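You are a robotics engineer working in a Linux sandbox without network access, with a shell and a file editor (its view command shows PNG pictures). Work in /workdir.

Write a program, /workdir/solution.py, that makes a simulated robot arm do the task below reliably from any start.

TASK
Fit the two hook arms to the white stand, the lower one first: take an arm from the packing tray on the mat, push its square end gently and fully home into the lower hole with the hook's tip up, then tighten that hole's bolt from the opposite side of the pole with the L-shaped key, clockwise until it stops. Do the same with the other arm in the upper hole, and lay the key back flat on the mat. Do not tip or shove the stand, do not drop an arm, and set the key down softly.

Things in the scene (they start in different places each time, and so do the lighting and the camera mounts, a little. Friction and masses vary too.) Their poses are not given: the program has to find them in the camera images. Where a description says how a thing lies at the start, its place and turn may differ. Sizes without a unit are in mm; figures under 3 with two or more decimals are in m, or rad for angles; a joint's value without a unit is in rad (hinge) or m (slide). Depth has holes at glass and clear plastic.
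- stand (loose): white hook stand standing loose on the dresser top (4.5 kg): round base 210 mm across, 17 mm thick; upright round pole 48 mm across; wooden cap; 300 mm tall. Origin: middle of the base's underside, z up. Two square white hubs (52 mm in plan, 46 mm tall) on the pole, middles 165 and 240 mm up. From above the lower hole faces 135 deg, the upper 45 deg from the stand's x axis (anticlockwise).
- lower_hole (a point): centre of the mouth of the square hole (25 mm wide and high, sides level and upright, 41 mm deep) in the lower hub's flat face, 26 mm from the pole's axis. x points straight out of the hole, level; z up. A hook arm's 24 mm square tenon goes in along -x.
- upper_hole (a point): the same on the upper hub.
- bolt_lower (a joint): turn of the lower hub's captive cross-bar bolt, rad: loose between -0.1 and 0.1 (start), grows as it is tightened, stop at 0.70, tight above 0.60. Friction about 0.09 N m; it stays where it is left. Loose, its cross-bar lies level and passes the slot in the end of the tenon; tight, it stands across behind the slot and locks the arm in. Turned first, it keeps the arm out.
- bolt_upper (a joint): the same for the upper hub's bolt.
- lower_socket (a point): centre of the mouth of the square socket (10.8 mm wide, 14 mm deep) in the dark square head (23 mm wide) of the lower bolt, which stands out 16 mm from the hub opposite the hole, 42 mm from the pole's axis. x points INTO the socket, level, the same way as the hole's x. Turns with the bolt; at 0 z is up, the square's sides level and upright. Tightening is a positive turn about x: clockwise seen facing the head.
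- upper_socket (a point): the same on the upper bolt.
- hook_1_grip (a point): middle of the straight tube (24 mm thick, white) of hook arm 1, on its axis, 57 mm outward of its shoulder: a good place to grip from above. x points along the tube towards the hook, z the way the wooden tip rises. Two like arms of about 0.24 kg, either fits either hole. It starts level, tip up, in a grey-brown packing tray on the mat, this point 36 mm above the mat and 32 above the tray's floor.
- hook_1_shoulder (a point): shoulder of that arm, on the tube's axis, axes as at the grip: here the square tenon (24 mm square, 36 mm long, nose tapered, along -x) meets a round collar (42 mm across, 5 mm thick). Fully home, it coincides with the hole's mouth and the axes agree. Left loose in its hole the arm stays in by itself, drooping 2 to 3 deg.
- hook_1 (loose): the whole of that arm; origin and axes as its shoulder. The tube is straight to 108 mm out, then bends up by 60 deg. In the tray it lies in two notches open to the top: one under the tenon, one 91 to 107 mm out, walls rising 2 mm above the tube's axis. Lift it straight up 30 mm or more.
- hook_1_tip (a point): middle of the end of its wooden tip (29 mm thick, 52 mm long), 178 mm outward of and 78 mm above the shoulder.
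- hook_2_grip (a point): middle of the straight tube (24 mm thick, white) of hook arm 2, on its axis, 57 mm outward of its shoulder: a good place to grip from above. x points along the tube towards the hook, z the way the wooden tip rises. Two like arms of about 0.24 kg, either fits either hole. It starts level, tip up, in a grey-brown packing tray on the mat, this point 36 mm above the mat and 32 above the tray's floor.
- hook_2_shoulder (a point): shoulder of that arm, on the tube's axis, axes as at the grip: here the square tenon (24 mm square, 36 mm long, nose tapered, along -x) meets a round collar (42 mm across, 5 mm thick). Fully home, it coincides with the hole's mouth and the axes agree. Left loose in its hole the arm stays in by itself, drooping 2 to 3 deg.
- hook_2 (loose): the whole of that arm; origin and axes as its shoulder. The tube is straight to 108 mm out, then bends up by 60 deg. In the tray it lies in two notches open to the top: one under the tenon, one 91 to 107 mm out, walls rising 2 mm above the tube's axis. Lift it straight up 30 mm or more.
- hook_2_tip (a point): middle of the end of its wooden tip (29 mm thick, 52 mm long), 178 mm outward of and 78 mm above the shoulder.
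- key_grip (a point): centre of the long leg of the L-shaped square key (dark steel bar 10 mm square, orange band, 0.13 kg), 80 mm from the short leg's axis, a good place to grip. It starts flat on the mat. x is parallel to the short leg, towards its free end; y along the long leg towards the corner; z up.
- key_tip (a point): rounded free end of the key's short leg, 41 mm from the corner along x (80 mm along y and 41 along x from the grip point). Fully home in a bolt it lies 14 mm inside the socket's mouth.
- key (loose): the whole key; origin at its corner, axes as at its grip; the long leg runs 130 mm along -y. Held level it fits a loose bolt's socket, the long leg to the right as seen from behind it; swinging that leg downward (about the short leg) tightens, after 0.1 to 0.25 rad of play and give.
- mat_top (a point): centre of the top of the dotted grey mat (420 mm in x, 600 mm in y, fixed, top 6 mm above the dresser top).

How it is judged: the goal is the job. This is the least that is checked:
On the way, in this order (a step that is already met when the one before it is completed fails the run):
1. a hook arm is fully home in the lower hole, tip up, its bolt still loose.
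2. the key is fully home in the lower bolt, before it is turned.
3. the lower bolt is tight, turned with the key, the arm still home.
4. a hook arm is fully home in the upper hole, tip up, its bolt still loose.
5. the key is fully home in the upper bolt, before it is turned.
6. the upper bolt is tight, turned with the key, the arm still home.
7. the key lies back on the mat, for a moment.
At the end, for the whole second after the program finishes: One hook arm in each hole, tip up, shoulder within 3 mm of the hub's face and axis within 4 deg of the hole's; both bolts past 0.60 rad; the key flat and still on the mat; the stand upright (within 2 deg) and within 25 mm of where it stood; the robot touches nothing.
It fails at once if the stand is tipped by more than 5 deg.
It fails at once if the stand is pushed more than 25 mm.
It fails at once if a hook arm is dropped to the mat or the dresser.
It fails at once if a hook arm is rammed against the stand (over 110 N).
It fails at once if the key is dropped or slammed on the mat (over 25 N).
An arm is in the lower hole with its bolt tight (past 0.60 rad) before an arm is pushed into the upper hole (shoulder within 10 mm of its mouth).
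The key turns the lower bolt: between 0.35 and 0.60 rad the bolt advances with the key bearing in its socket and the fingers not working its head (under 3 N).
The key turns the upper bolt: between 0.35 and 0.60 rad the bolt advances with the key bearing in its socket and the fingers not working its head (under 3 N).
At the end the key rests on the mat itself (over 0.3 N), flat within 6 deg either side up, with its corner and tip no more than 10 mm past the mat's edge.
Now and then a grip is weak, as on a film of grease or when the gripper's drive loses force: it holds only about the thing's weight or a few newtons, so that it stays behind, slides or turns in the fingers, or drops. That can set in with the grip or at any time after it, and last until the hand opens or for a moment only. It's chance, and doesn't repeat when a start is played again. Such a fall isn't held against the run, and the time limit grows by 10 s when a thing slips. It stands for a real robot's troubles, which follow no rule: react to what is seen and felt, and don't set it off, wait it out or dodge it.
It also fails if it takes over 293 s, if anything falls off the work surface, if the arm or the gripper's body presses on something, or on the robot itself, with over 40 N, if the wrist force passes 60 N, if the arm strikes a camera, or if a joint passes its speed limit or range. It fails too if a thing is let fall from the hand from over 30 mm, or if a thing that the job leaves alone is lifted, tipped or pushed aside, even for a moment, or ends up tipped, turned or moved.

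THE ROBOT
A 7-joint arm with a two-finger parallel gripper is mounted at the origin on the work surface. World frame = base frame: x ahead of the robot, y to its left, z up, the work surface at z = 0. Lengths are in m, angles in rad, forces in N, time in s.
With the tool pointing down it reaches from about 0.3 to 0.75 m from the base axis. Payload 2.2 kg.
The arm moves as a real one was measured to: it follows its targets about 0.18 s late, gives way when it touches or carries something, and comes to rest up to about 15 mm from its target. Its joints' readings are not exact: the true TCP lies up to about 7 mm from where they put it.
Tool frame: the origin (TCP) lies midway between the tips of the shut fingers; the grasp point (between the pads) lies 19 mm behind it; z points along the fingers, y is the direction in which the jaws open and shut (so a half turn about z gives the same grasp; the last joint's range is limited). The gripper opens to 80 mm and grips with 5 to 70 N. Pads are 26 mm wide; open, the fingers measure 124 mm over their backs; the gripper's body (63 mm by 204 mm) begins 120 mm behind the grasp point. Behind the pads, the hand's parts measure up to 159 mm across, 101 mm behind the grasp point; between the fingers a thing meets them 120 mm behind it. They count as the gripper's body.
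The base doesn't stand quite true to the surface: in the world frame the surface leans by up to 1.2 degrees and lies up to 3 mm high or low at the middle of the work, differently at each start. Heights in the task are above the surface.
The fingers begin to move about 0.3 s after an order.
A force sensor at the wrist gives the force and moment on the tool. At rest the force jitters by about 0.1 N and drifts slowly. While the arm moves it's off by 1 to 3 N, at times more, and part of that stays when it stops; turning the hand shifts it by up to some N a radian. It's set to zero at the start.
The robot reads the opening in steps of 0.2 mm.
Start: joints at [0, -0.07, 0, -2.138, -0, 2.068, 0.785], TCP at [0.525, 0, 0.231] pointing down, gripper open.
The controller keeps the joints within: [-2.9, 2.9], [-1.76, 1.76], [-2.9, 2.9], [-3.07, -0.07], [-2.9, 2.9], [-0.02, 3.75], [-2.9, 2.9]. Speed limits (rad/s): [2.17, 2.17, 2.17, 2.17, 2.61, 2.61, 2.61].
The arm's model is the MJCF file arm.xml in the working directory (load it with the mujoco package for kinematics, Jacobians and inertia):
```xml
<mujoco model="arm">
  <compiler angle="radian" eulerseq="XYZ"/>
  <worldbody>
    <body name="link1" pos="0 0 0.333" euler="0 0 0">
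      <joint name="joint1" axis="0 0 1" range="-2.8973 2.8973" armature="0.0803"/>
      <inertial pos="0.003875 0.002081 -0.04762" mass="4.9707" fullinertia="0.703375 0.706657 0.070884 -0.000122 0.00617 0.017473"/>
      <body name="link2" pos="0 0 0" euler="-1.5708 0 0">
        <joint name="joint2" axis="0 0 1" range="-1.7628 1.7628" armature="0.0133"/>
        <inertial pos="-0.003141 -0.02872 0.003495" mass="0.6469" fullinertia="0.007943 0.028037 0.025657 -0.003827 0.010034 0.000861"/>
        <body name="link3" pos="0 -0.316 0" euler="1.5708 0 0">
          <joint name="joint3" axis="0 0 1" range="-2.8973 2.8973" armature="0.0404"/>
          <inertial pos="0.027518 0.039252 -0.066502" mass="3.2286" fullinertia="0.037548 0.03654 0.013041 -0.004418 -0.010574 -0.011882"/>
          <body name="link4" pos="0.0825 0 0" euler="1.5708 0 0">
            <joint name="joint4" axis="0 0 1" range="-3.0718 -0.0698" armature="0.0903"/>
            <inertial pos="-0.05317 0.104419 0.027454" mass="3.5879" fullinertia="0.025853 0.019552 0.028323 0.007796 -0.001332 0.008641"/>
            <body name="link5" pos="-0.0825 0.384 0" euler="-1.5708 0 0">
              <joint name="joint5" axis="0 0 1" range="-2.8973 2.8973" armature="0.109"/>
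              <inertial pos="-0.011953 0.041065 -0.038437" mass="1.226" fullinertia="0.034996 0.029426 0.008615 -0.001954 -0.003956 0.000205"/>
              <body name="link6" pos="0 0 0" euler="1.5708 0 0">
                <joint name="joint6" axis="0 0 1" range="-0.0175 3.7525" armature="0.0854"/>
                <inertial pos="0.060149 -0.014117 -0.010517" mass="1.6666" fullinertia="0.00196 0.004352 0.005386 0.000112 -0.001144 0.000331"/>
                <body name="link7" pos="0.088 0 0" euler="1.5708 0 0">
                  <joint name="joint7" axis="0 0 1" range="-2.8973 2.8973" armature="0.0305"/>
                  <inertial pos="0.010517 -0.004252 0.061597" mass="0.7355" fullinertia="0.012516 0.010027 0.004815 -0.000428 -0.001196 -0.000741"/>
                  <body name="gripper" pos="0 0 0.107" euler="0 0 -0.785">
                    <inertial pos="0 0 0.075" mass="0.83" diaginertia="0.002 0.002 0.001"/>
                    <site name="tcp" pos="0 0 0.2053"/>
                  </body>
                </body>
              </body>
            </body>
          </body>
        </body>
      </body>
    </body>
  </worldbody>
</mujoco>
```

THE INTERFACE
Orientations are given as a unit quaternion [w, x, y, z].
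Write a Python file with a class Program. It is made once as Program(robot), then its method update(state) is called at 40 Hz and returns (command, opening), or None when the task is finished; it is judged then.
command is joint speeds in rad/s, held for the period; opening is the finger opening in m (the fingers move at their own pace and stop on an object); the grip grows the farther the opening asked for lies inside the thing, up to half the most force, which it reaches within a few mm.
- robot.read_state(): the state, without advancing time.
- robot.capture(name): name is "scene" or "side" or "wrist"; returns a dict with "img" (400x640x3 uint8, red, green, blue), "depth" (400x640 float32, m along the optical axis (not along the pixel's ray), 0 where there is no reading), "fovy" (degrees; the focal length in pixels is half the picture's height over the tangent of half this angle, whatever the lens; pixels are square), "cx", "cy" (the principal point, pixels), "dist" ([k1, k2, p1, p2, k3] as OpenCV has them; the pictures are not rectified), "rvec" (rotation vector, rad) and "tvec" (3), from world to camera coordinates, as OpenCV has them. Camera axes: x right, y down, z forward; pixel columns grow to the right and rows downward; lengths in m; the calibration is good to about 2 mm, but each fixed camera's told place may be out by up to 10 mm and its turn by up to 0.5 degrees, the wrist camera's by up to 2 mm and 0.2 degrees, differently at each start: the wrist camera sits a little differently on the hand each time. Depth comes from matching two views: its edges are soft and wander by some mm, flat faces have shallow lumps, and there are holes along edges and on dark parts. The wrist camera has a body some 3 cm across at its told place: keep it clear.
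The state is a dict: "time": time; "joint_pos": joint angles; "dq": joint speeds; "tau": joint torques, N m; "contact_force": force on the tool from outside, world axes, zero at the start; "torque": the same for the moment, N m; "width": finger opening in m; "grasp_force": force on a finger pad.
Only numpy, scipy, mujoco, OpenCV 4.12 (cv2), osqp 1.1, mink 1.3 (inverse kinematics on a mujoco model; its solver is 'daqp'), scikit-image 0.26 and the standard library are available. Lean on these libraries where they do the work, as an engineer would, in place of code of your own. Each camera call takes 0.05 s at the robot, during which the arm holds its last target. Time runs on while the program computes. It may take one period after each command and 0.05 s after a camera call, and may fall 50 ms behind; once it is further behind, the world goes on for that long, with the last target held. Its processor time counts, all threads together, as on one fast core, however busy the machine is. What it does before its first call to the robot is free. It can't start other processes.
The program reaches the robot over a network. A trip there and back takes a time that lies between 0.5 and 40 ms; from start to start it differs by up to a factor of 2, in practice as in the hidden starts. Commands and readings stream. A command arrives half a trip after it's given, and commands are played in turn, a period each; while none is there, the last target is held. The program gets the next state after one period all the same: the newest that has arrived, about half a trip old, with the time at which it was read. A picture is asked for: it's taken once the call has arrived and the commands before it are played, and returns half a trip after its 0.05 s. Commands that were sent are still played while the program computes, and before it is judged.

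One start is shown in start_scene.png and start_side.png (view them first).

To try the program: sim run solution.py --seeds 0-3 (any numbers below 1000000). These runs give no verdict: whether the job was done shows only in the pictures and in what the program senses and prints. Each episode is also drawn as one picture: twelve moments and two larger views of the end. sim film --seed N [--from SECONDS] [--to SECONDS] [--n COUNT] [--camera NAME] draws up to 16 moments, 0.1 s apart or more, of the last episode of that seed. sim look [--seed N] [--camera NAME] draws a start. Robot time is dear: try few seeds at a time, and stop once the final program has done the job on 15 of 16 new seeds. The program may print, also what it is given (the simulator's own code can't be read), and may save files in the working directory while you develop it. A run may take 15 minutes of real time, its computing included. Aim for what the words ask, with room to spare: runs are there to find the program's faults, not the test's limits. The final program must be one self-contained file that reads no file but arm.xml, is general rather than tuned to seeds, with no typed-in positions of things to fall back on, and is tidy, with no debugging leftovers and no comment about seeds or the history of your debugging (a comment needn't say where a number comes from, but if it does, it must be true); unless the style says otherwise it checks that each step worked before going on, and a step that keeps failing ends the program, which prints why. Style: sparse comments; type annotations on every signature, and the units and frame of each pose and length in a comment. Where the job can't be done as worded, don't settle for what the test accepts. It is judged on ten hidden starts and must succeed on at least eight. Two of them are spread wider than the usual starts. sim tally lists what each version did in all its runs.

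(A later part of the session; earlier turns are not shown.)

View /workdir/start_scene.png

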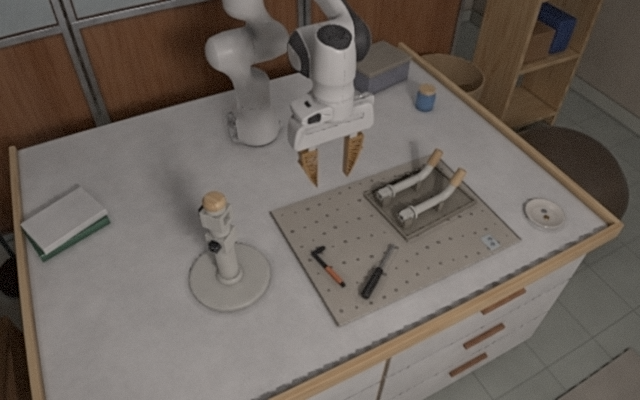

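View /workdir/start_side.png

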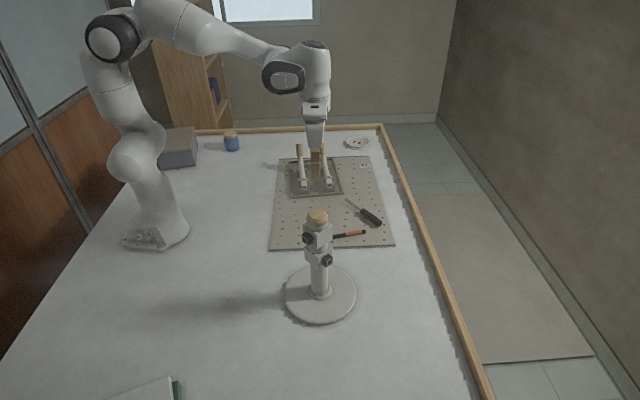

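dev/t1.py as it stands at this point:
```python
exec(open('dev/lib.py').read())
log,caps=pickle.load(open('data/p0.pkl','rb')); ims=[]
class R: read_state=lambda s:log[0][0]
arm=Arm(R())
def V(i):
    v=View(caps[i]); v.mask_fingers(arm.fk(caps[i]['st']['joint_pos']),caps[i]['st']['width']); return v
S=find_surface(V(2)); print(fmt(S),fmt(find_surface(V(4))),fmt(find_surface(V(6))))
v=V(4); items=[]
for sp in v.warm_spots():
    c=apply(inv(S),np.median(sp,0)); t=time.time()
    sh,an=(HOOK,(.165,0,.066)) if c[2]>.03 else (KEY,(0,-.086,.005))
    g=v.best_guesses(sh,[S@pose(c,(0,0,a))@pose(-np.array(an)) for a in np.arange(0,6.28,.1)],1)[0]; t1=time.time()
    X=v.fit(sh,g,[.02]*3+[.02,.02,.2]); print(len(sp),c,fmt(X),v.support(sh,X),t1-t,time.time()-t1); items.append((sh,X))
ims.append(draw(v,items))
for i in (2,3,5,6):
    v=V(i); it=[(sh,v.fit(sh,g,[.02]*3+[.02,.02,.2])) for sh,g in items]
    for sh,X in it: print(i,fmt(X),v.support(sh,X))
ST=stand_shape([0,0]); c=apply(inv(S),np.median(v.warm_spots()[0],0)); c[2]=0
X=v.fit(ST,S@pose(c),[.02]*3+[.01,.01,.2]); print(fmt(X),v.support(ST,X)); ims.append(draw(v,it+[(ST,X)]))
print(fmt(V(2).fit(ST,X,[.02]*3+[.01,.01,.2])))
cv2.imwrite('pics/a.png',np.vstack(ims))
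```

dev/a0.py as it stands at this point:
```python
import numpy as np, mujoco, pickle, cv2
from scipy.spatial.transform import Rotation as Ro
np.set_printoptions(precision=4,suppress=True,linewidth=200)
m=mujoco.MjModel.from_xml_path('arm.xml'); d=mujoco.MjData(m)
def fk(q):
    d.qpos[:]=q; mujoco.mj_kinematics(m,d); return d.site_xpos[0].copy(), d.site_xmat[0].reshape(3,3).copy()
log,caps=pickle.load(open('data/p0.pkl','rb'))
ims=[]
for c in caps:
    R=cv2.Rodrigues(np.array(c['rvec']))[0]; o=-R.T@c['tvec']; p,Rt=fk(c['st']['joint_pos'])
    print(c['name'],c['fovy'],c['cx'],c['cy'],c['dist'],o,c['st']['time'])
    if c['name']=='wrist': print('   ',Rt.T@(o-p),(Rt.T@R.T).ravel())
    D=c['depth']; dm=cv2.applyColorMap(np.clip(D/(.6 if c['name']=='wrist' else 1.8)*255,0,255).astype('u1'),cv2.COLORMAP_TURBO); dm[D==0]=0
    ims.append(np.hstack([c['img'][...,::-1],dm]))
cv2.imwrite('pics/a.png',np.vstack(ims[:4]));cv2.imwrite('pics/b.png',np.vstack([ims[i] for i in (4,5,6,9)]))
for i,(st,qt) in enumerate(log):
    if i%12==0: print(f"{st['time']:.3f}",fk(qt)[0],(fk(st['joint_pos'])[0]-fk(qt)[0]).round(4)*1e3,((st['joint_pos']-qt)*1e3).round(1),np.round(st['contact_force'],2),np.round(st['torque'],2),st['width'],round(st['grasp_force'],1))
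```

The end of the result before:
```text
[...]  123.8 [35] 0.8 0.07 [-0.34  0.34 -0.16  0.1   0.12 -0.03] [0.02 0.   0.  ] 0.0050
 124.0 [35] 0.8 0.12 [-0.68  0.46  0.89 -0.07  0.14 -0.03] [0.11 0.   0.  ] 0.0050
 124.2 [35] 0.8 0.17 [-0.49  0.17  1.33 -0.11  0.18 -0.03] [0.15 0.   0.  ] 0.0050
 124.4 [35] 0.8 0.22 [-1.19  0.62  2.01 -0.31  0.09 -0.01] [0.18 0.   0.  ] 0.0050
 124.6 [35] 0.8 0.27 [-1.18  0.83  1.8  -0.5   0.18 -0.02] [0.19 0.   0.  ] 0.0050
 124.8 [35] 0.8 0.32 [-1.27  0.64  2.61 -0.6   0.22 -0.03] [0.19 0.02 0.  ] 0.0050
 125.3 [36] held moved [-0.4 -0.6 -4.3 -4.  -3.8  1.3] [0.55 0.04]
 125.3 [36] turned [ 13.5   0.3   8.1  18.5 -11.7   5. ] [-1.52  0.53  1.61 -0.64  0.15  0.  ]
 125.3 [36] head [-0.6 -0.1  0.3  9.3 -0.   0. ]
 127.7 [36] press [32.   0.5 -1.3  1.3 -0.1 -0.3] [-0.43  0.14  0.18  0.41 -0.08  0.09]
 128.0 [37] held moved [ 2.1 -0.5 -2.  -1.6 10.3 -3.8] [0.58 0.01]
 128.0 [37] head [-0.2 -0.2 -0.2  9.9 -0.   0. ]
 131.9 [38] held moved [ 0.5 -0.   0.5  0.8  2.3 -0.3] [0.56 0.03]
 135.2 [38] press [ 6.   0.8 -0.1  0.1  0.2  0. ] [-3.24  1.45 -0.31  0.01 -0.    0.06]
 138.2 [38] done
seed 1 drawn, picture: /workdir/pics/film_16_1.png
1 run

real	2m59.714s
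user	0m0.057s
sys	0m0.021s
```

```bash
cd /workdir; cat >> dev/lib.py <<'E'
def load(seed):
    return pickle.load(open(f'data/s{seed}.pkl','rb'))
def view(L,i):
    c,sh,st=L['shots'][i]; v=View(dict(c,depth=(c['depth']/1e4).astype('f4')),sh)
    if st and c['fovy']>65: v.mask_fingers(v.camera@inv(L['mount']),st['width'])
    return v
def shp(n): return globals()[n] if isinstance(n,str) else stand_shape(n)
def mkarm(L):
    class R: read_state=lambda s:L['st'][0][0]
    return Arm(R())
E
cat > dev/show.py <<'E'
exec(open('dev/lib.py').read())
L=load(sys.argv[1]); mode=sys.argv[2]; ims=[]
for i in map(int,sys.argv[3:]):
    v=view(L,i); it=[(shp(f[1]),f[-1]) for f in L['fits'] if f[0]==i]
    im=draw(v,it,1) if mode=='f' else draw(v,it if mode=='z' else [],2)[60:560,340:1020].copy()
    cv2.putText(im,str(i),(5,25),0,.8,(0,0,255),2); ims.append(im)
if len(ims)%2: ims.append(ims[0]*0)
cv2.imwrite('pics/a.png',np.vstack([np.hstack(ims[i:i+2]) for i in range(0,len(ims),2)]))
E
python dev/show.py 1 z 10 11 18 19 20 35
cat > dev/ft.py <<'E'
exec(open('dev/lib.py').read())
L=load(sys.argv[1]); a=mkarm(L); t0,t1,k=map(float,sys.argv[2:5])
for i,(st,ref,tg,b,z,op) in enumerate(L['st']):
    if t0<st['time']<t1 and i%int(k)==0:
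        T=a.fk(st['joint_pos']); R=T[:3,:3]; w=np.r_[st['contact_force'],st['torque']]-z
        print(f"{st['time']:.2f}",(T[:3,3]*1e3).round(1),'err',(offset(T,a.fk(ref))*1e3).round(1),'Ftool',w[:3]@R,w[3:]@R,round(st['width']*1e3,1),round(st['grasp_force'],1))
E
python dev/ft.py 1 23 29 6; echo; python dev/ft.py 1 37 42 6;echo;  python dev/ft.py 1 52 62 6
```

View /workdir/pics/a.png

```text
23.15 [ 453.6 -173.5  152.5] err [ 0.3  0.   0.2 -0.3  0.1 -0.1] Ftool [-0.07  0.31 -0.29] [-0.01  0.    0.  ] 19.9 35.0
23.30 [ 453.6 -173.5  152.5] err [ 1.8  0.   1.  -0.3  0.1 -0.2] Ftool [-0.14 -0.06 -0.05] [-0.    0.01 -0.  ] 19.9 35.0
23.45 [ 454.2 -174.2  152.8] err [ 3.  -0.1  1.9 -0.9 -0.7  0. ] Ftool [-0.32 -0.01 -0.31] [-0.   -0.02 -0.01] 19.9 35.0
23.60 [ 455.6 -176.   153.2] err [ 2.9 -0.5  2.4 -1.5 -1.4 -0.4] Ftool [ 0.05  0.24 -0.15] [-0.   -0.01  0.  ] 19.9 35.0
23.75 [ 457.5 -178.3  153.5] err [ 2.3 -0.8  2.3 -1.5 -1.7 -0.8] Ftool [-0.08  0.38  0.04] [-0.01 -0.01  0.01] 19.9 35.0
23.90 [ 459.8 -180.4  153.5] err [ 1.7 -0.7  2.  -1.3 -1.7 -0.9] Ftool [ 0.11  0.38 -0.29] [-0.01 -0.01  0.  ] 19.9 35.0
24.05 [ 462.3 -182.3  153.4] err [ 1.1 -0.3  1.6 -1.1 -1.6 -0.6] Ftool [-0.39 -0.01 -0.06] [-0.01 -0.02  0.01] 19.9 35.0
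24.20 [ 464.3 -183.9  152.9] err [ 1.2 -0.1  1.1 -0.4 -0.7 -0.2] Ftool [ 0.05  0.3  -0.48] [ 0.   -0.02 -0.  ] 19.9 35.0
24.35 [ 466.3 -185.6  152.5] err [ 1.1  0.1  0.7 -0.2 -0.3  0.1] Ftool [0.47 0.69 0.01] [-0.01 -0.    0.  ] 19.9 35.0
24.50 [ 468.4 -187.5  152.5] err [ 0.8  0.2  0.5 -0.1 -0.4  0.2] Ftool [ 0.24 -0.25  0.46] [-0.   -0.01  0.  ] 19.9 35.0
24.65 [ 470.1 -189.2  152.5] err [ 0.8  0.2  0.5 -0.1 -0.1 -0.1] Ftool [-0.64 -0.26  0.17] [ 0. -0.  0.] 19.9 35.0
24.80 [ 471.8 -190.8  152.5] err [ 0.8  0.1  0.5 -0.1 -0.  -0.1] Ftool [-0.33 -0.1   0.32] [-0.01  0.    0.  ] 19.9 35.0
24.95 [ 473.4 -192.4  152.4] err [ 1.   0.1  0.5  0.   0.  -0.1] Ftool [-0.26 -0.04  0.25] [-0.01 -0.01 -0.  ] 19.9 35.0
25.10 [ 475.  -194.1  152.5] err [ 1.   0.   0.6 -0.  -0.  -0.1] Ftool [ 0.33 -0.09  0.04] [ 0. -0.  0.] 19.9 35.0
25.25 [ 476.7 -195.7  152.4] err [ 1.1  0.   0.6 -0.  -0.1 -0. ] Ftool [ 0.01  0.1  -0.12] [-0.   -0.01 -0.  ] 19.9 35.0
25.40 [ 478.4 -197.4  152.4] err [ 1.1 -0.   0.6  0.  -0.  -0. ] Ftool [-0.07  0.18 -0.18] [-0. -0.  0.] 19.9 35.0
25.55 [ 480.1 -199.   152.4] err [ 1.1 -0.   0.6  0.  -0.   0. ] Ftool [-0.15  0.25  0.77] [-0.01 -0.01  0.  ] 19.9 35.0
25.70 [ 481.8 -200.7  152.3] err [ 1.1 -0.   0.6  0.1  0.1 -0. ] Ftool [0.26 0.08 0.58] [-0.   -0.   -0.01] 19.9 35.0
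25.85 [ 483.5 -202.4  152.3] err [ 1.1 -0.1  0.5  0.2  0.1 -0.1] Ftool [ 0.12 -0.38 -0.06] [-0.02 -0.01  0.  ] 19.9 35.0
26.00 [ 485.2 -204.2  152.3] err [ 1.1 -0.2  0.5  0.3  0.1 -0.2] Ftool [-0.17  0.21 -0.27] [-0.03 -0.01  0.02] 19.9 35.0
26.15 [ 485.7 -204.7  151.2] err [ 3.1 -0.2  0.4  0.6  2.5 -0.4] Ftool [-2.34  0.25 -1.76] [-0.03 -0.64  0.05] 19.9 35.0
26.30 [ 485.8 -204.7  150.8] err [ 5.1 -0.1  0.8  0.5  3.8 -0.5] Ftool [-3.43  0.55 -3.38] [-0.13 -0.97  0.05] 19.9 35.0
26.45 [ 486.  -204.8  151. ] err [ 6.3 -0.   1.4  0.   4.2 -0.3] Ftool [-4.24  0.79 -3.71] [-0.18 -1.17  0.05] 19.9 35.0
26.60 [ 486.7 -205.7  151. ] err [ 6.6 -0.1  1.5  0.1  4.4  0.5] Ftool [-4.4   0.19 -3.63] [-0.08 -1.16  0.03] 19.9 35.0
26.75 [ 488.1 -207.1  151.1] err [ 6.1 -0.2  1.1  0.6  4.   1.6] Ftool [-6.6   0.72 -6.79] [-0.16 -1.96  0.06] 19.6 35.0
26.90 [ 488.  -207.   150.6] err [ 7.  -0.2  0.3  0.3  5.8  1.6] Ftool [-6.24  0.3  -7.03] [-0.11 -1.8   0.05] 19.6 35.0
27.05 [ 488.1 -207.   150.7] err [ 7.3 -0.2 -0.4 -0.2  6.6  1.3] Ftool [-6.67  0.48 -7.32] [-0.11 -1.91  0.05] 19.6 35.0
27.20 [ 488.  -207.   150.8] err [ 1.8 -0.1  0.   0.9  2.7  0.6] Ftool [-5.64  0.22 -5.62] [ 0.   -1.63  0.04] 19.6 35.0
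27.35 [ 487.8 -206.9  150.5] err [ 0.3 -0.1  0.   1.8  1.7  0.8] Ftool [-1.54  0.19 -2.93] [ 0.05 -0.44  0.01] 19.6 35.0
27.64 [ 487.8 -206.9  150.5] err [ 0.3 -0.1  0.   1.9  1.7  0.9] Ftool [-1.51 -0.13 -2.17] [ 0.08 -0.36  0.01] 19.6 35.0
27.79 [ 487.2 -207.1  150.2] err [ 0.7 -0.7 -0.2  3.8  3.   1. ] Ftool [ 0.5  -0.04 -1.36] [0.08 0.21 0.  ] 19.6 35.0
27.94 [ 487.1 -207.1  150.1] err [ 0.8 -0.7 -0.2  4.1  3.2  0.9] Ftool [ 0.26 -0.12 -0.77] [0.05 0.09 0.01] 23.2 1.7
28.09 [ 487.  -207.2  150.1] err [ 0.9 -0.8 -0.2  4.4  3.4  0.9] Ftool [ 1.22  0.17 -2.21] [-0.03  0.35  0.  ] 37.0 0.0
28.24 [ 487.  -207.2  150.1] err [ 0.9 -0.8 -0.2  4.4  3.4  1. ] Ftool [ 1.39  0.26 -2.28] [-0.01  0.38  0.  ] 51.8 0.0
28.39 [ 487.  -207.2  150.1] err [ 0.9 -0.8 -0.2  4.4  3.4  0.9] Ftool [ 1.37  0.07 -2.09] [ 0.01  0.34 -0.  ] 54.8 0.0
28.54 [ 487.  -207.2  150.1] err [ 0.8 -0.8 -0.2  4.4  3.4  0.9] Ftool [ 1.52  0.43 -2.04] [-0.02  0.35 -0.01] 55.0 0.0
28.69 [ 487.  -207.2  150.1] err [ 0.9 -0.8 -3.1  3.7  4.   1. ] Ftool [ 1.26  0.34 -1.93] [-0.01  0.34  0.01] 55.0 0.0
28.84 [ 485.8 -206.6  154.1] err [  0.6  -1.2 -13.6   3.1   6.6  -1.5] Ftool [ 1.48  0.23 -1.09] [-0.03  0.33  0.01] 55.0 0.0
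28.99 [ 481.4 -200.7  171.2] err [ -0.7  -0.4 -15.4   5.1   4.6  -3.7] Ftool [ 1.62 -0.1  -1.93] [0.01 0.35 0.01] 55.0 0.0

37.15 [548.3  16.1  12.6] err [ 0.4  0.  -0.7  0.2  2.2 -0.5] Ftool [-0.17  0.1   0.21] [-0.    0.   -0.01] 39.9 0.0
37.30 [548.3  16.1  12.6] err [ 0.4  0.  -0.3  0.2  2.2 -0.5] Ftool [0.12 0.03 0.21] [-0.01 -0.   -0.01] 39.9 0.0
37.45 [548.3  16.1  12.6] err [ 0.4 -0.   0.7  0.2  2.2 -0.5] Ftool [0.02 0.02 0.13] [ 0.01  0.01 -0.01] 39.9 0.0
37.60 [548.2  16.1  12.5] err [ 0.4  0.   1.5  0.2  2.1 -0.5] Ftool [-0.25  0.24  0.04] [ 0. -0.  0.] 39.9 0.0
37.75 [547.8  16.1  11.9] err [-0.   0.   1.7  0.2  0.9 -0.5] Ftool [-0.22  0.16  0.46] [ 0. -0. -0.] 39.9 0.0
37.90 [547.2  16.1  10.6] err [-0.7  0.1  1.4  0.1 -1.1 -0.5] Ftool [0.08 0.26 0.05] [-0.01  0.01  0.  ] 39.9 0.0
38.05 [547.   16.1   9.2] err [-0.9  0.1  0.9  0.  -1.7 -0.6] Ftool [-0.09  0.41  0.06] [-0.   -0.01  0.  ] 39.9 0.0
38.20 [547.1  16.    7.9] err [-0.8  0.1  0.5  0.  -1.3 -0.6] Ftool [-0.48  0.4   0.34] [-0.   -0.01  0.  ] 39.9 0.0
38.35 [547.3  16.1   7.4] err [-0.6  0.1  0.8  0.  -0.6 -0.6] Ftool [ 0.11  0.01 -1.21] [0.03 0.14 0.01] 39.9 0.6
38.50 [547.3  16.1   7.4] err [-0.6  0.   1.5  0.1 -0.6 -0.5] Ftool [ 0.31 -0.23 -1.14] [0.07 0.16 0.  ] 39.9 0.6
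38.65 [547.3  16.1   7.1] err [-0.5  0.1  1.9  0.1 -0.3 -0.5] Ftool [ 0.4   0.13 -1.78] [0.09 0.23 0.01] 39.9 1.0
38.80 [547.4  16.1   7. ] err [-0.5  0.   2.   0.1 -0.2 -0.4] Ftool [ 0.54 -0.15 -2.37] [0.08 0.29 0.01] 39.9 1.1
38.95 [547.4  16.1   6.9] err [-0.5  0.   2.   0.1 -0.1 -0.5] Ftool [ 0.93  0.05 -2.71] [0.08 0.32 0.02] 39.9 1.4
39.10 [547.5  16.2   6.9] err [-0.2 -0.   1.   0.1  0.1 -0.2] Ftool [ 0.95  0.02 -3.5 ] [0.1  0.39 0.01] 39.9 1.6
39.25 [547.4  16.1   6.9] err [ 0.  -0.   0.   0.   0.1 -0. ] Ftool [ 0.85 -0.03 -3.07] [0.09 0.38 0.01] 39.9 1.6
39.40 [547.4  16.1   6.9] err [ 0.  -0.  -0.  -0.   0.1  0. ] Ftool [ 1.03 -0.02 -3.26] [0.09 0.38 0.01] 39.9 1.6
39.55 [547.5  16.2   6.9] err [ 0.  -0.  -0.5  0.   0.1  0. ] Ftool [ 1.02  0.11 -3.08] [0.09 0.4  0.01] 39.9 1.5
39.70 [547.3  16.1   7.6] err [-0.1  0.  -0.   0.  -0.5  0. ] Ftool [ 0.27  0.22 -0.73] [0.07 0.15 0.01] 39.9 0.3
39.85 [547.3  16.1   7.6] err [-0.2 -0.  -0.   0.  -0.6  0. ] Ftool [ 0.21  0.08 -0.42] [0.06 0.1  0.01] 39.9 0.3
40.00 [547.3  16.1   7.6] err [-0.2 -0.  -0.1 -0.  -0.6  0. ] Ftool [ 0.4   0.2  -0.52] [0.06 0.12 0.  ] 39.9 0.3
40.15 [547.3  16.1   7.6] err [-0.2 -0.  -0.1  0.  -0.6  0. ] Ftool [-0.06 -0.13 -0.4 ] [ 0.11 -0.03 -0.  ] 29.9 0.2
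40.30 [547.3  16.2   7.6] err [-0.1 -0.  -0.   0.  -0.5  0. ] Ftool [-0.07 -0.05 -0.02] [ 0.04 -0.01 -0.  ] 15.3 0.1
40.45 [547.3  16.1   7.6] err [-0.2  0.  -0.1 -0.  -0.6 -0. ] Ftool [0.24 0.2  0.03] [ 0.05 -0.01  0.  ] 5.9 35.0
40.60 [547.3  16.1   7.6] err [-0.2  0.  -0.1 -0.  -0.6 -0. ] Ftool [-0.01  0.23 -0.15] [ 0.02 -0.01 -0.01] 6.5 27.8
40.75 [547.3  16.1   7.6] err [-0.2  0.  -1.  -0.  -0.6  0. ] Ftool [ 0.11  0.19 -0.02] [ 0.01 -0.02 -0.01] 6.5 27.4
40.90 [547.7  16.2   8.7] err [ 0.2  0.  -4.4  0.1  0.7  0.1] Ftool [0.09 0.68 1.41] [ 0.01 -0.01 -0.  ] 6.5 27.4
41.05 [548.1  16.2  13.7] err [ 0.6  0.  -6.5  0.2  1.7  0.2] Ftool [-0.28  1.1   1.59] [ 0.02 -0.03 -0.  ] 5.9 35.1
41.20 [548.4  16.3  21.9] err [ 0.9 -0.1 -5.4  0.4  2.2  0.4] Ftool [-0.32 -0.13  1.67] [ 0.01 -0.04 -0.  ] 5.6 35.0
41.35 [548.3  16.4  29.7] err [ 0.8 -0.2 -2.   0.6  2.2  0.6] Ftool [-0.3   0.59  0.18] [ 0.01 -0.04  0.  ] 5.6 35.0
41.50 [547.9  16.4  33.5] err [ 0.4 -0.3  0.8  0.7  1.2  0.6] Ftool [-0.18 -0.1   0.97] [ 0.01 -0.02 -0.  ] 5.6 35.0
41.65 [547.6  16.4  33.7] err [ 0.1 -0.3  1.   0.7  0.3  0.7] Ftool [0.31 0.24 1.55] [ 0.01 -0.03 -0.  ] 5.6 35.0
41.80 [547.6  16.4  33.7] err [ 0.1 -0.3  1.   0.7  0.3  0.7] Ftool [0.13 0.23 1.22] [ 0.01 -0.04 -0.  ] 5.6 35.0

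52.14 [ 654.3 -274.8  155.3] err [ 0.4 -0.1  0.2 -1.8 -1.1 -2.9] Ftool [ 0.54 -0.11  1.28] [-0.03 -0.49  0.01] 5.6 35.0
52.40 [ 654.3 -274.8  155.3] err [ 0.4  0.4  0.2 -1.8 -1.  -2.9] Ftool [-0.23 -0.05 -0.05] [-0.   -0.01  0.  ] 5.6 35.0
52.55 [ 653.4 -274.6  154.8] err [ 0.   1.  -0.4 -0.  -1.6 -2.1] Ftool [-0.19 -0.54 -0.55] [ 0.02 -0.01 -0.01] 5.6 35.0
52.70 [ 651.3 -274.   154.1] err [-0.9  0.5 -1.3  3.1 -1.9 -1.6] Ftool [ 0.03  0.31 -0.21] [ 0.01  0.01 -0.  ] 5.6 35.0
52.85 [ 650.2 -273.1  154.2] err [-1.   0.6 -1.2  3.1 -1.4 -0.7] Ftool [-0.2   0.2  -0.36] [ 0.02  0.01 -0.  ] 5.6 35.0
53.00 [ 649.6 -271.5  154.7] err [-0.4  0.6 -0.6  2.  -0.7  1.5] Ftool [-0.04  0.34 -0.34] [0.01 0.   0.  ] 5.6 35.0
53.15 [ 648.9 -269.9  155.1] err [ 0.2  0.5 -0.   0.9 -0.3  3.4] Ftool [-0.37  0.16 -0.22] [-0.   -0.01  0.  ] 5.6 35.0
53.30 [ 647.9 -269.1  155.3] err [-0.   0.7  0.2 -0.4 -1.4  4.2] Ftool [ 0.05  0.05 -0.43] [ 0.   -0.01 -0.  ] 5.6 35.0
53.45 [ 646.8 -268.8  155.4] err [-0.6  1.2  0.2 -2.  -2.7  4.4] Ftool [-0.18 -0.32 -0.41] [ 0.09 -0.12 -0.01] 5.6 35.0
53.60 [ 646.3 -267.7  155.3] err [-0.1  1.6  0.2 -3.2 -1.8  4.3] Ftool [-0.44 -0.35  0.03] [ 0.04 -0.11  0.01] 5.6 35.0
53.75 [ 645.6 -266.6  155.3] err [ 0.2  1.8  0.2 -3.8 -1.1  3.7] Ftool [-0.34 -0.57 -0.3 ] [ 0.24 -0.11 -0.06] 5.6 35.0
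53.90 [ 645.4 -266.2  155.5] err [ 0.3  2.9  0.4 -6.   0.2  2.7] Ftool [-0.29 -1.23  0.08] [ 0.36 -0.17 -0.08] 5.6 35.0
54.05 [ 644.9 -265.3  155.6] err [ 0.6  3.4  0.6 -6.5  1.3  2. ] Ftool [-0.95 -1.69  0.07] [ 0.59 -0.33 -0.11] 5.6 35.0
54.20 [ 642.4 -263.3  155. ] err [ 0.3  1.7  0.  -2.1  0.6  1.1] Ftool [-0.81  0.16 -0.1 ] [ 0.05 -0.13  0.01] 5.6 35.0
54.35 [ 639.9 -261.   154.7] err [ 0.3 -0.2 -0.3  2.2  0.6  0.2] Ftool [-0.89 -0.48 -0.14] [ 0.03 -0.14 -0.  ] 5.6 35.0
54.50 [ 639.5 -260.2  155.3] err [ 0.5  0.5  0.4 -0.   0.9  0.6] Ftool [-1.02 -1.04 -0.35] [ 0.34 -0.23 -0.05] 5.6 35.0
54.65 [ 639.4 -259.8  155.4] err [ 0.6  1.6  0.5 -2.6  1.5  0.4] Ftool [-0.54 -1.58 -0.08] [ 0.44 -0.28 -0.07] 5.6 35.0
54.80 [ 639.1 -259.3  155.3] err [ 0.7  2.6  0.5 -4.7  1.9  0.4] Ftool [-1.3  -2.03 -0.07] [ 0.55 -0.33 -0.1 ] 5.6 35.0
54.95 [ 638.7 -258.4  155.3] err [ 1.   3.2  0.5 -5.9  1.9  0.5] Ftool [-1.56 -2.7  -0.1 ] [ 0.76 -0.47 -0.12] 5.6 35.1
55.10 [ 638.2 -257.   155.7] err [ 1.2  3.1  1.  -5.4  1.7  1. ] Ftool [-1.67 -2.91  0.02] [ 0.99 -0.56 -0.17] 5.6 35.2
55.25 [ 637.6 -255.9  156. ] err [ 1.2  3.1  1.3 -5.1  1.   1.1] Ftool [-2.2  -3.49  0.11] [ 1.19 -0.64 -0.21] 5.6 35.3
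55.40 [ 637.7 -255.7  155.8] err [ 1.   4.1  1.1 -8.3  1.4  0.8] Ftool [-1.48 -3.67 -0.39] [ 1.06 -0.49 -0.21] 5.6 35.3
55.55 [ 637.3 -255.2  155.6] err [ 0.8  4.4  1.  -9.6  2.4  0.2] Ftool [-2.62 -4.49 -0.47] [ 1.33 -0.67 -0.25] 5.6 35.4
55.70 [ 636.9 -254.2  156.1] err [ 0.6  1.   0.8 -3.6  0.6  0.3] Ftool [-1.85 -4.49 -0.37] [ 1.34 -0.4  -0.29] 5.6 35.6
55.85 [ 638.3 -255.   156.5] err [ 0.5  1.   0.7 -4.5  1.5 -0.3] Ftool [ 1.78 -1.91 -0.17] [ 0.55  0.49 -0.2 ] 5.6 35.4
56.12 [ 639.4 -256.8  157.1] err [-0.1  3.1  1.3 -9.7  4.4 -2.3] Ftool [ 1.4  -0.96  0.21] [ 0.3   0.49 -0.13] 5.6 35.2
56.27 [ 639.3 -257.   156.8] err [ -0.1   3.3   2.5 -11.1  18.7  -3.8] Ftool [ 0.67 -1.63  0.44] [ 0.35  0.2  -0.12] 5.6 35.1
56.42 [ 639.3 -257.4  154.7] err [  0.2   3.9   2.9 -15.6  28.7  -3.4] Ftool [ 1.75 -1.44 -0.39] [ 0.29  0.38 -0.13] 5.6 35.1
56.58 [ 638.7 -257.6  151.5] err [  0.4   3.8   2.3 -17.   26.7  -1. ] Ftool [ 1.41 -1.21  0.06] [ 0.3   0.27 -0.13] 5.6 35.1
56.73 [ 638.1 -257.7  149.1] err [  0.6   3.8   2.5 -17.7  24.8   0.2] Ftool [ 0.49 -1.47 -0.58] [ 0.31  0.21 -0.13] 5.6 35.1
56.88 [ 637.6 -257.8  147. ] err [  0.9   3.7   2.9 -17.7  24.    0.1] Ftool [ 1.05 -1.16 -1.95] [ 0.35  0.17 -0.13] 5.6 35.1
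57.02 [ 637.1 -258.   144.9] err [  1.2   3.8   3.4 -17.5  23.9  -0.8] Ftool [ 1.38 -1.64 -1.44] [ 0.38  0.07 -0.12] 5.6 35.1
57.17 [ 636.5 -258.3  142.7] err [  1.5   3.9   3.8 -17.1  24.2  -1.7] Ftool [ 0.53 -1.07 -1.67] [ 0.42 -0.01 -0.12] 5.6 35.1
57.33 [ 635.7 -258.7  140.1] err [  1.7   3.9   3.8 -16.5  24.   -2.1] Ftool [ 0.04 -1.17 -1.62] [ 0.44 -0.12 -0.12] 5.6 35.1
57.48 [ 634.8 -259.3  137.3] err [  2.    3.9   3.5 -15.9  23.1  -2. ] Ftool [ 1.07 -1.47 -2.79] [ 0.48 -0.2  -0.12] 5.6 35.1
57.62 [ 633.8 -259.8  134.6] err [  2.4   3.9   3.2 -15.   22.7  -2. ] Ftool [ 0.47 -1.37 -2.45] [ 0.5  -0.27 -0.12] 5.6 35.1
57.77 [ 632.8 -260.4  132.2] err [  2.7   3.9   3.2 -14.1  23.1  -2.5] Ftool [-0.03 -2.02 -2.9 ] [ 0.56 -0.34 -0.12] 5.6 35.1
57.92 [ 631.7 -260.9  129.8] err [  3.    3.8   3.3 -12.9  24.4  -3.2] Ftool [ 0.2  -2.06 -3.06] [ 0.65 -0.41 -0.13] 5.6 35.2
58.08 [ 630.9 -261.3  127.6] err [  1.    0.7  -1.1  -1.8 -13.5   1.5] Ftool [ 1.5  -1.49 -1.69] [ 0.53  0.   -0.15] 5.6 35.2
58.23 [ 631.6 -261.4  129.1] err [ -0.1   0.4  -0.4  -0.7 -16.9   1.4] Ftool [ 0.41 -0.72 -1.48] [ 0.29 -0.36 -0.07] 5.6 35.1
58.52 [ 632.2 -261.4  130.1] err [ -0.3   0.7   0.5  -1.9 -18.3   1.6] Ftool [ 0.67 -0.86 -1.2 ] [ 0.28 -0.41 -0.09] 5.6 35.1
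58.67 [ 633.6 -262.4  132. ] err [ -1.    1.8  -0.5  -2.1 -48.7   8.8] Ftool [ 0.62 -0.03 -0.83] [-0.07 -0.35 -0.02] 5.6 35.0
58.83 [ 635.9 -262.6  136.2] err [ -1.6   3.4   2.7  -4.2 -16.9   4.5] Ftool [-0.15 -0.2  -0.48] [ 0.01 -0.55  0.01] 5.6 35.0
58.98 [ 636.2 -262.   136.6] err [-1.1  2.3  3.6 -3.5 -6.7  2.5] Ftool [ 1.26  0.47 -0.28] [-0.01 -0.11 -0.05] 5.6 35.0
59.12 [ 636.  -262.5  135.9] err [-0.8 -0.2  3.2 -2.3 -5.5  2.1] Ftool [ 1.04  0.6  -0.93] [-0.15 -0.26 -0.  ] 5.6 35.0
59.27 [ 637.5 -264.4  135.3] err [-0.7 -0.8  3.1 -3.8 -4.2  0.6] Ftool [ 0.46  0.83 -1.76] [-0.14 -0.21 -0.01] 5.6 35.0
59.42 [ 639.4 -266.7  134.7] err [-0.3 -0.7  2.9 -5.6 -2.6  0.5] Ftool [ 0.62  0.26 -1.24] [-0.14 -0.21 -0.01] 5.6 35.0
59.58 [ 641.1 -268.7  133.8] err [ 0.1 -1.1  2.3 -4.7 -0.2  1. ] Ftool [ 0.03  0.43 -1.53] [-0.13 -0.26 -0.  ] 5.6 35.0
59.73 [ 643.8 -270.6  132.4] err [ 1.4 -0.9  1.7 -4.8  3.4  1.3] Ftool [-0.24  0.16 -1.72] [ 0.08 -0.46 -0.03] 5.6 35.0
59.88 [ 645.9 -272.7  130.3] err [ 2.5 -0.8  0.3 -3.7  5.4  1.1] Ftool [-0.47  0.22 -0.61] [-0.01 -0.59  0.01] 5.6 35.0
60.02 [ 646.6 -275.2  128.1] err [ 2.5 -1.5 -1.7 -0.1  4.2  0.4] Ftool [-0.47  0.39 -0.1 ] [-0.02 -0.59  0.01] 5.6 35.0
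60.17 [ 647.9 -278.1  127.8] err [ 1.8 -1.5 -1.9  0.7  2.3 -0.1] Ftool [0.24 0.28 0.29] [-0.   -0.58  0.  ] 5.6 35.0
60.33 [ 649.4 -280.7  128.7] err [ 0.9 -1.6 -0.8  0.6  1.3 -0.3] Ftool [-0.56 -0.2  -0.14] [-0.   -0.58  0.01] 5.6 35.0
60.48 [ 651.1 -283.   129.6] err [ 0.4 -1.6  0.4  0.3  1.  -0.3] Ftool [ 0.02 -0.29  0.26] [-0.   -0.59  0.01] 5.6 35.0
60.62 [ 652.8 -285.4  129.8] err [ 0.1 -1.7  0.9  0.1  0.8 -0.2] Ftool [-0.18  0.4   0.03] [-0.   -0.59  0.  ] 5.6 35.0
60.77 [ 654.5 -287.8  129.2] err [ 0.  -1.7  0.7  0.1  0.4 -0.1] Ftool [ 0.23  0.48 -0.56] [-0.01 -0.59  0.01] 5.6 35.0
60.92 [ 655.8 -289.9  128.5] err [-0.3  0.7 -0.2  0.1 -0.2 -0.3] Ftool [0.07 0.97 0.15] [-0.21 -0.5   0.01] 5.6 35.0
61.08 [ 655.8 -289.9  128.5] err [-0.2  0.6 -0.3  0.1 -0.2 -0.3] Ftool [-0.42  0.38 -0.81] [-0.   -0.61  0.01] 5.6 35.0
61.38 [ 655.8 -289.9  128.5] err [ 0.   0.6 -0.8  0.4 -0.4 -0.4] Ftool [-0.09 -0.01 -0.01] [ 0.   -0.57  0.01] 5.6 35.0
61.53 [ 656.1 -289.9  129.4] err [ 3.   0.7 -6.9  3.1 -0.8 -2. ] Ftool [-0.08 -0.17  0.79] [-0.01 -0.61  0.01] 5.6 35.0
61.68 [ 656.9 -289.   140.2] err [  9.2   0.2 -18.6  10.3   1.   -3.2] Ftool [-0.73 -1.07  2.25] [-0.   -0.69  0.01] 5.6 35.0
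61.83 [ 657.6 -288.5  171.8] err [ 12.6  -0.3 -25.3  14.2   1.4  -3.3] Ftool [-1.5  -1.55  0.73] [-0.02 -0.66  0.01] 5.6 35.0
61.98 [ 658.1 -288.1  219. ] err [ 11.9  -0.8 -22.7  11.8   2.4  -1.9] Ftool [-0.29 -0.56 -0.12] [-0.07 -0.56 -0.01] 5.6 35.0
```

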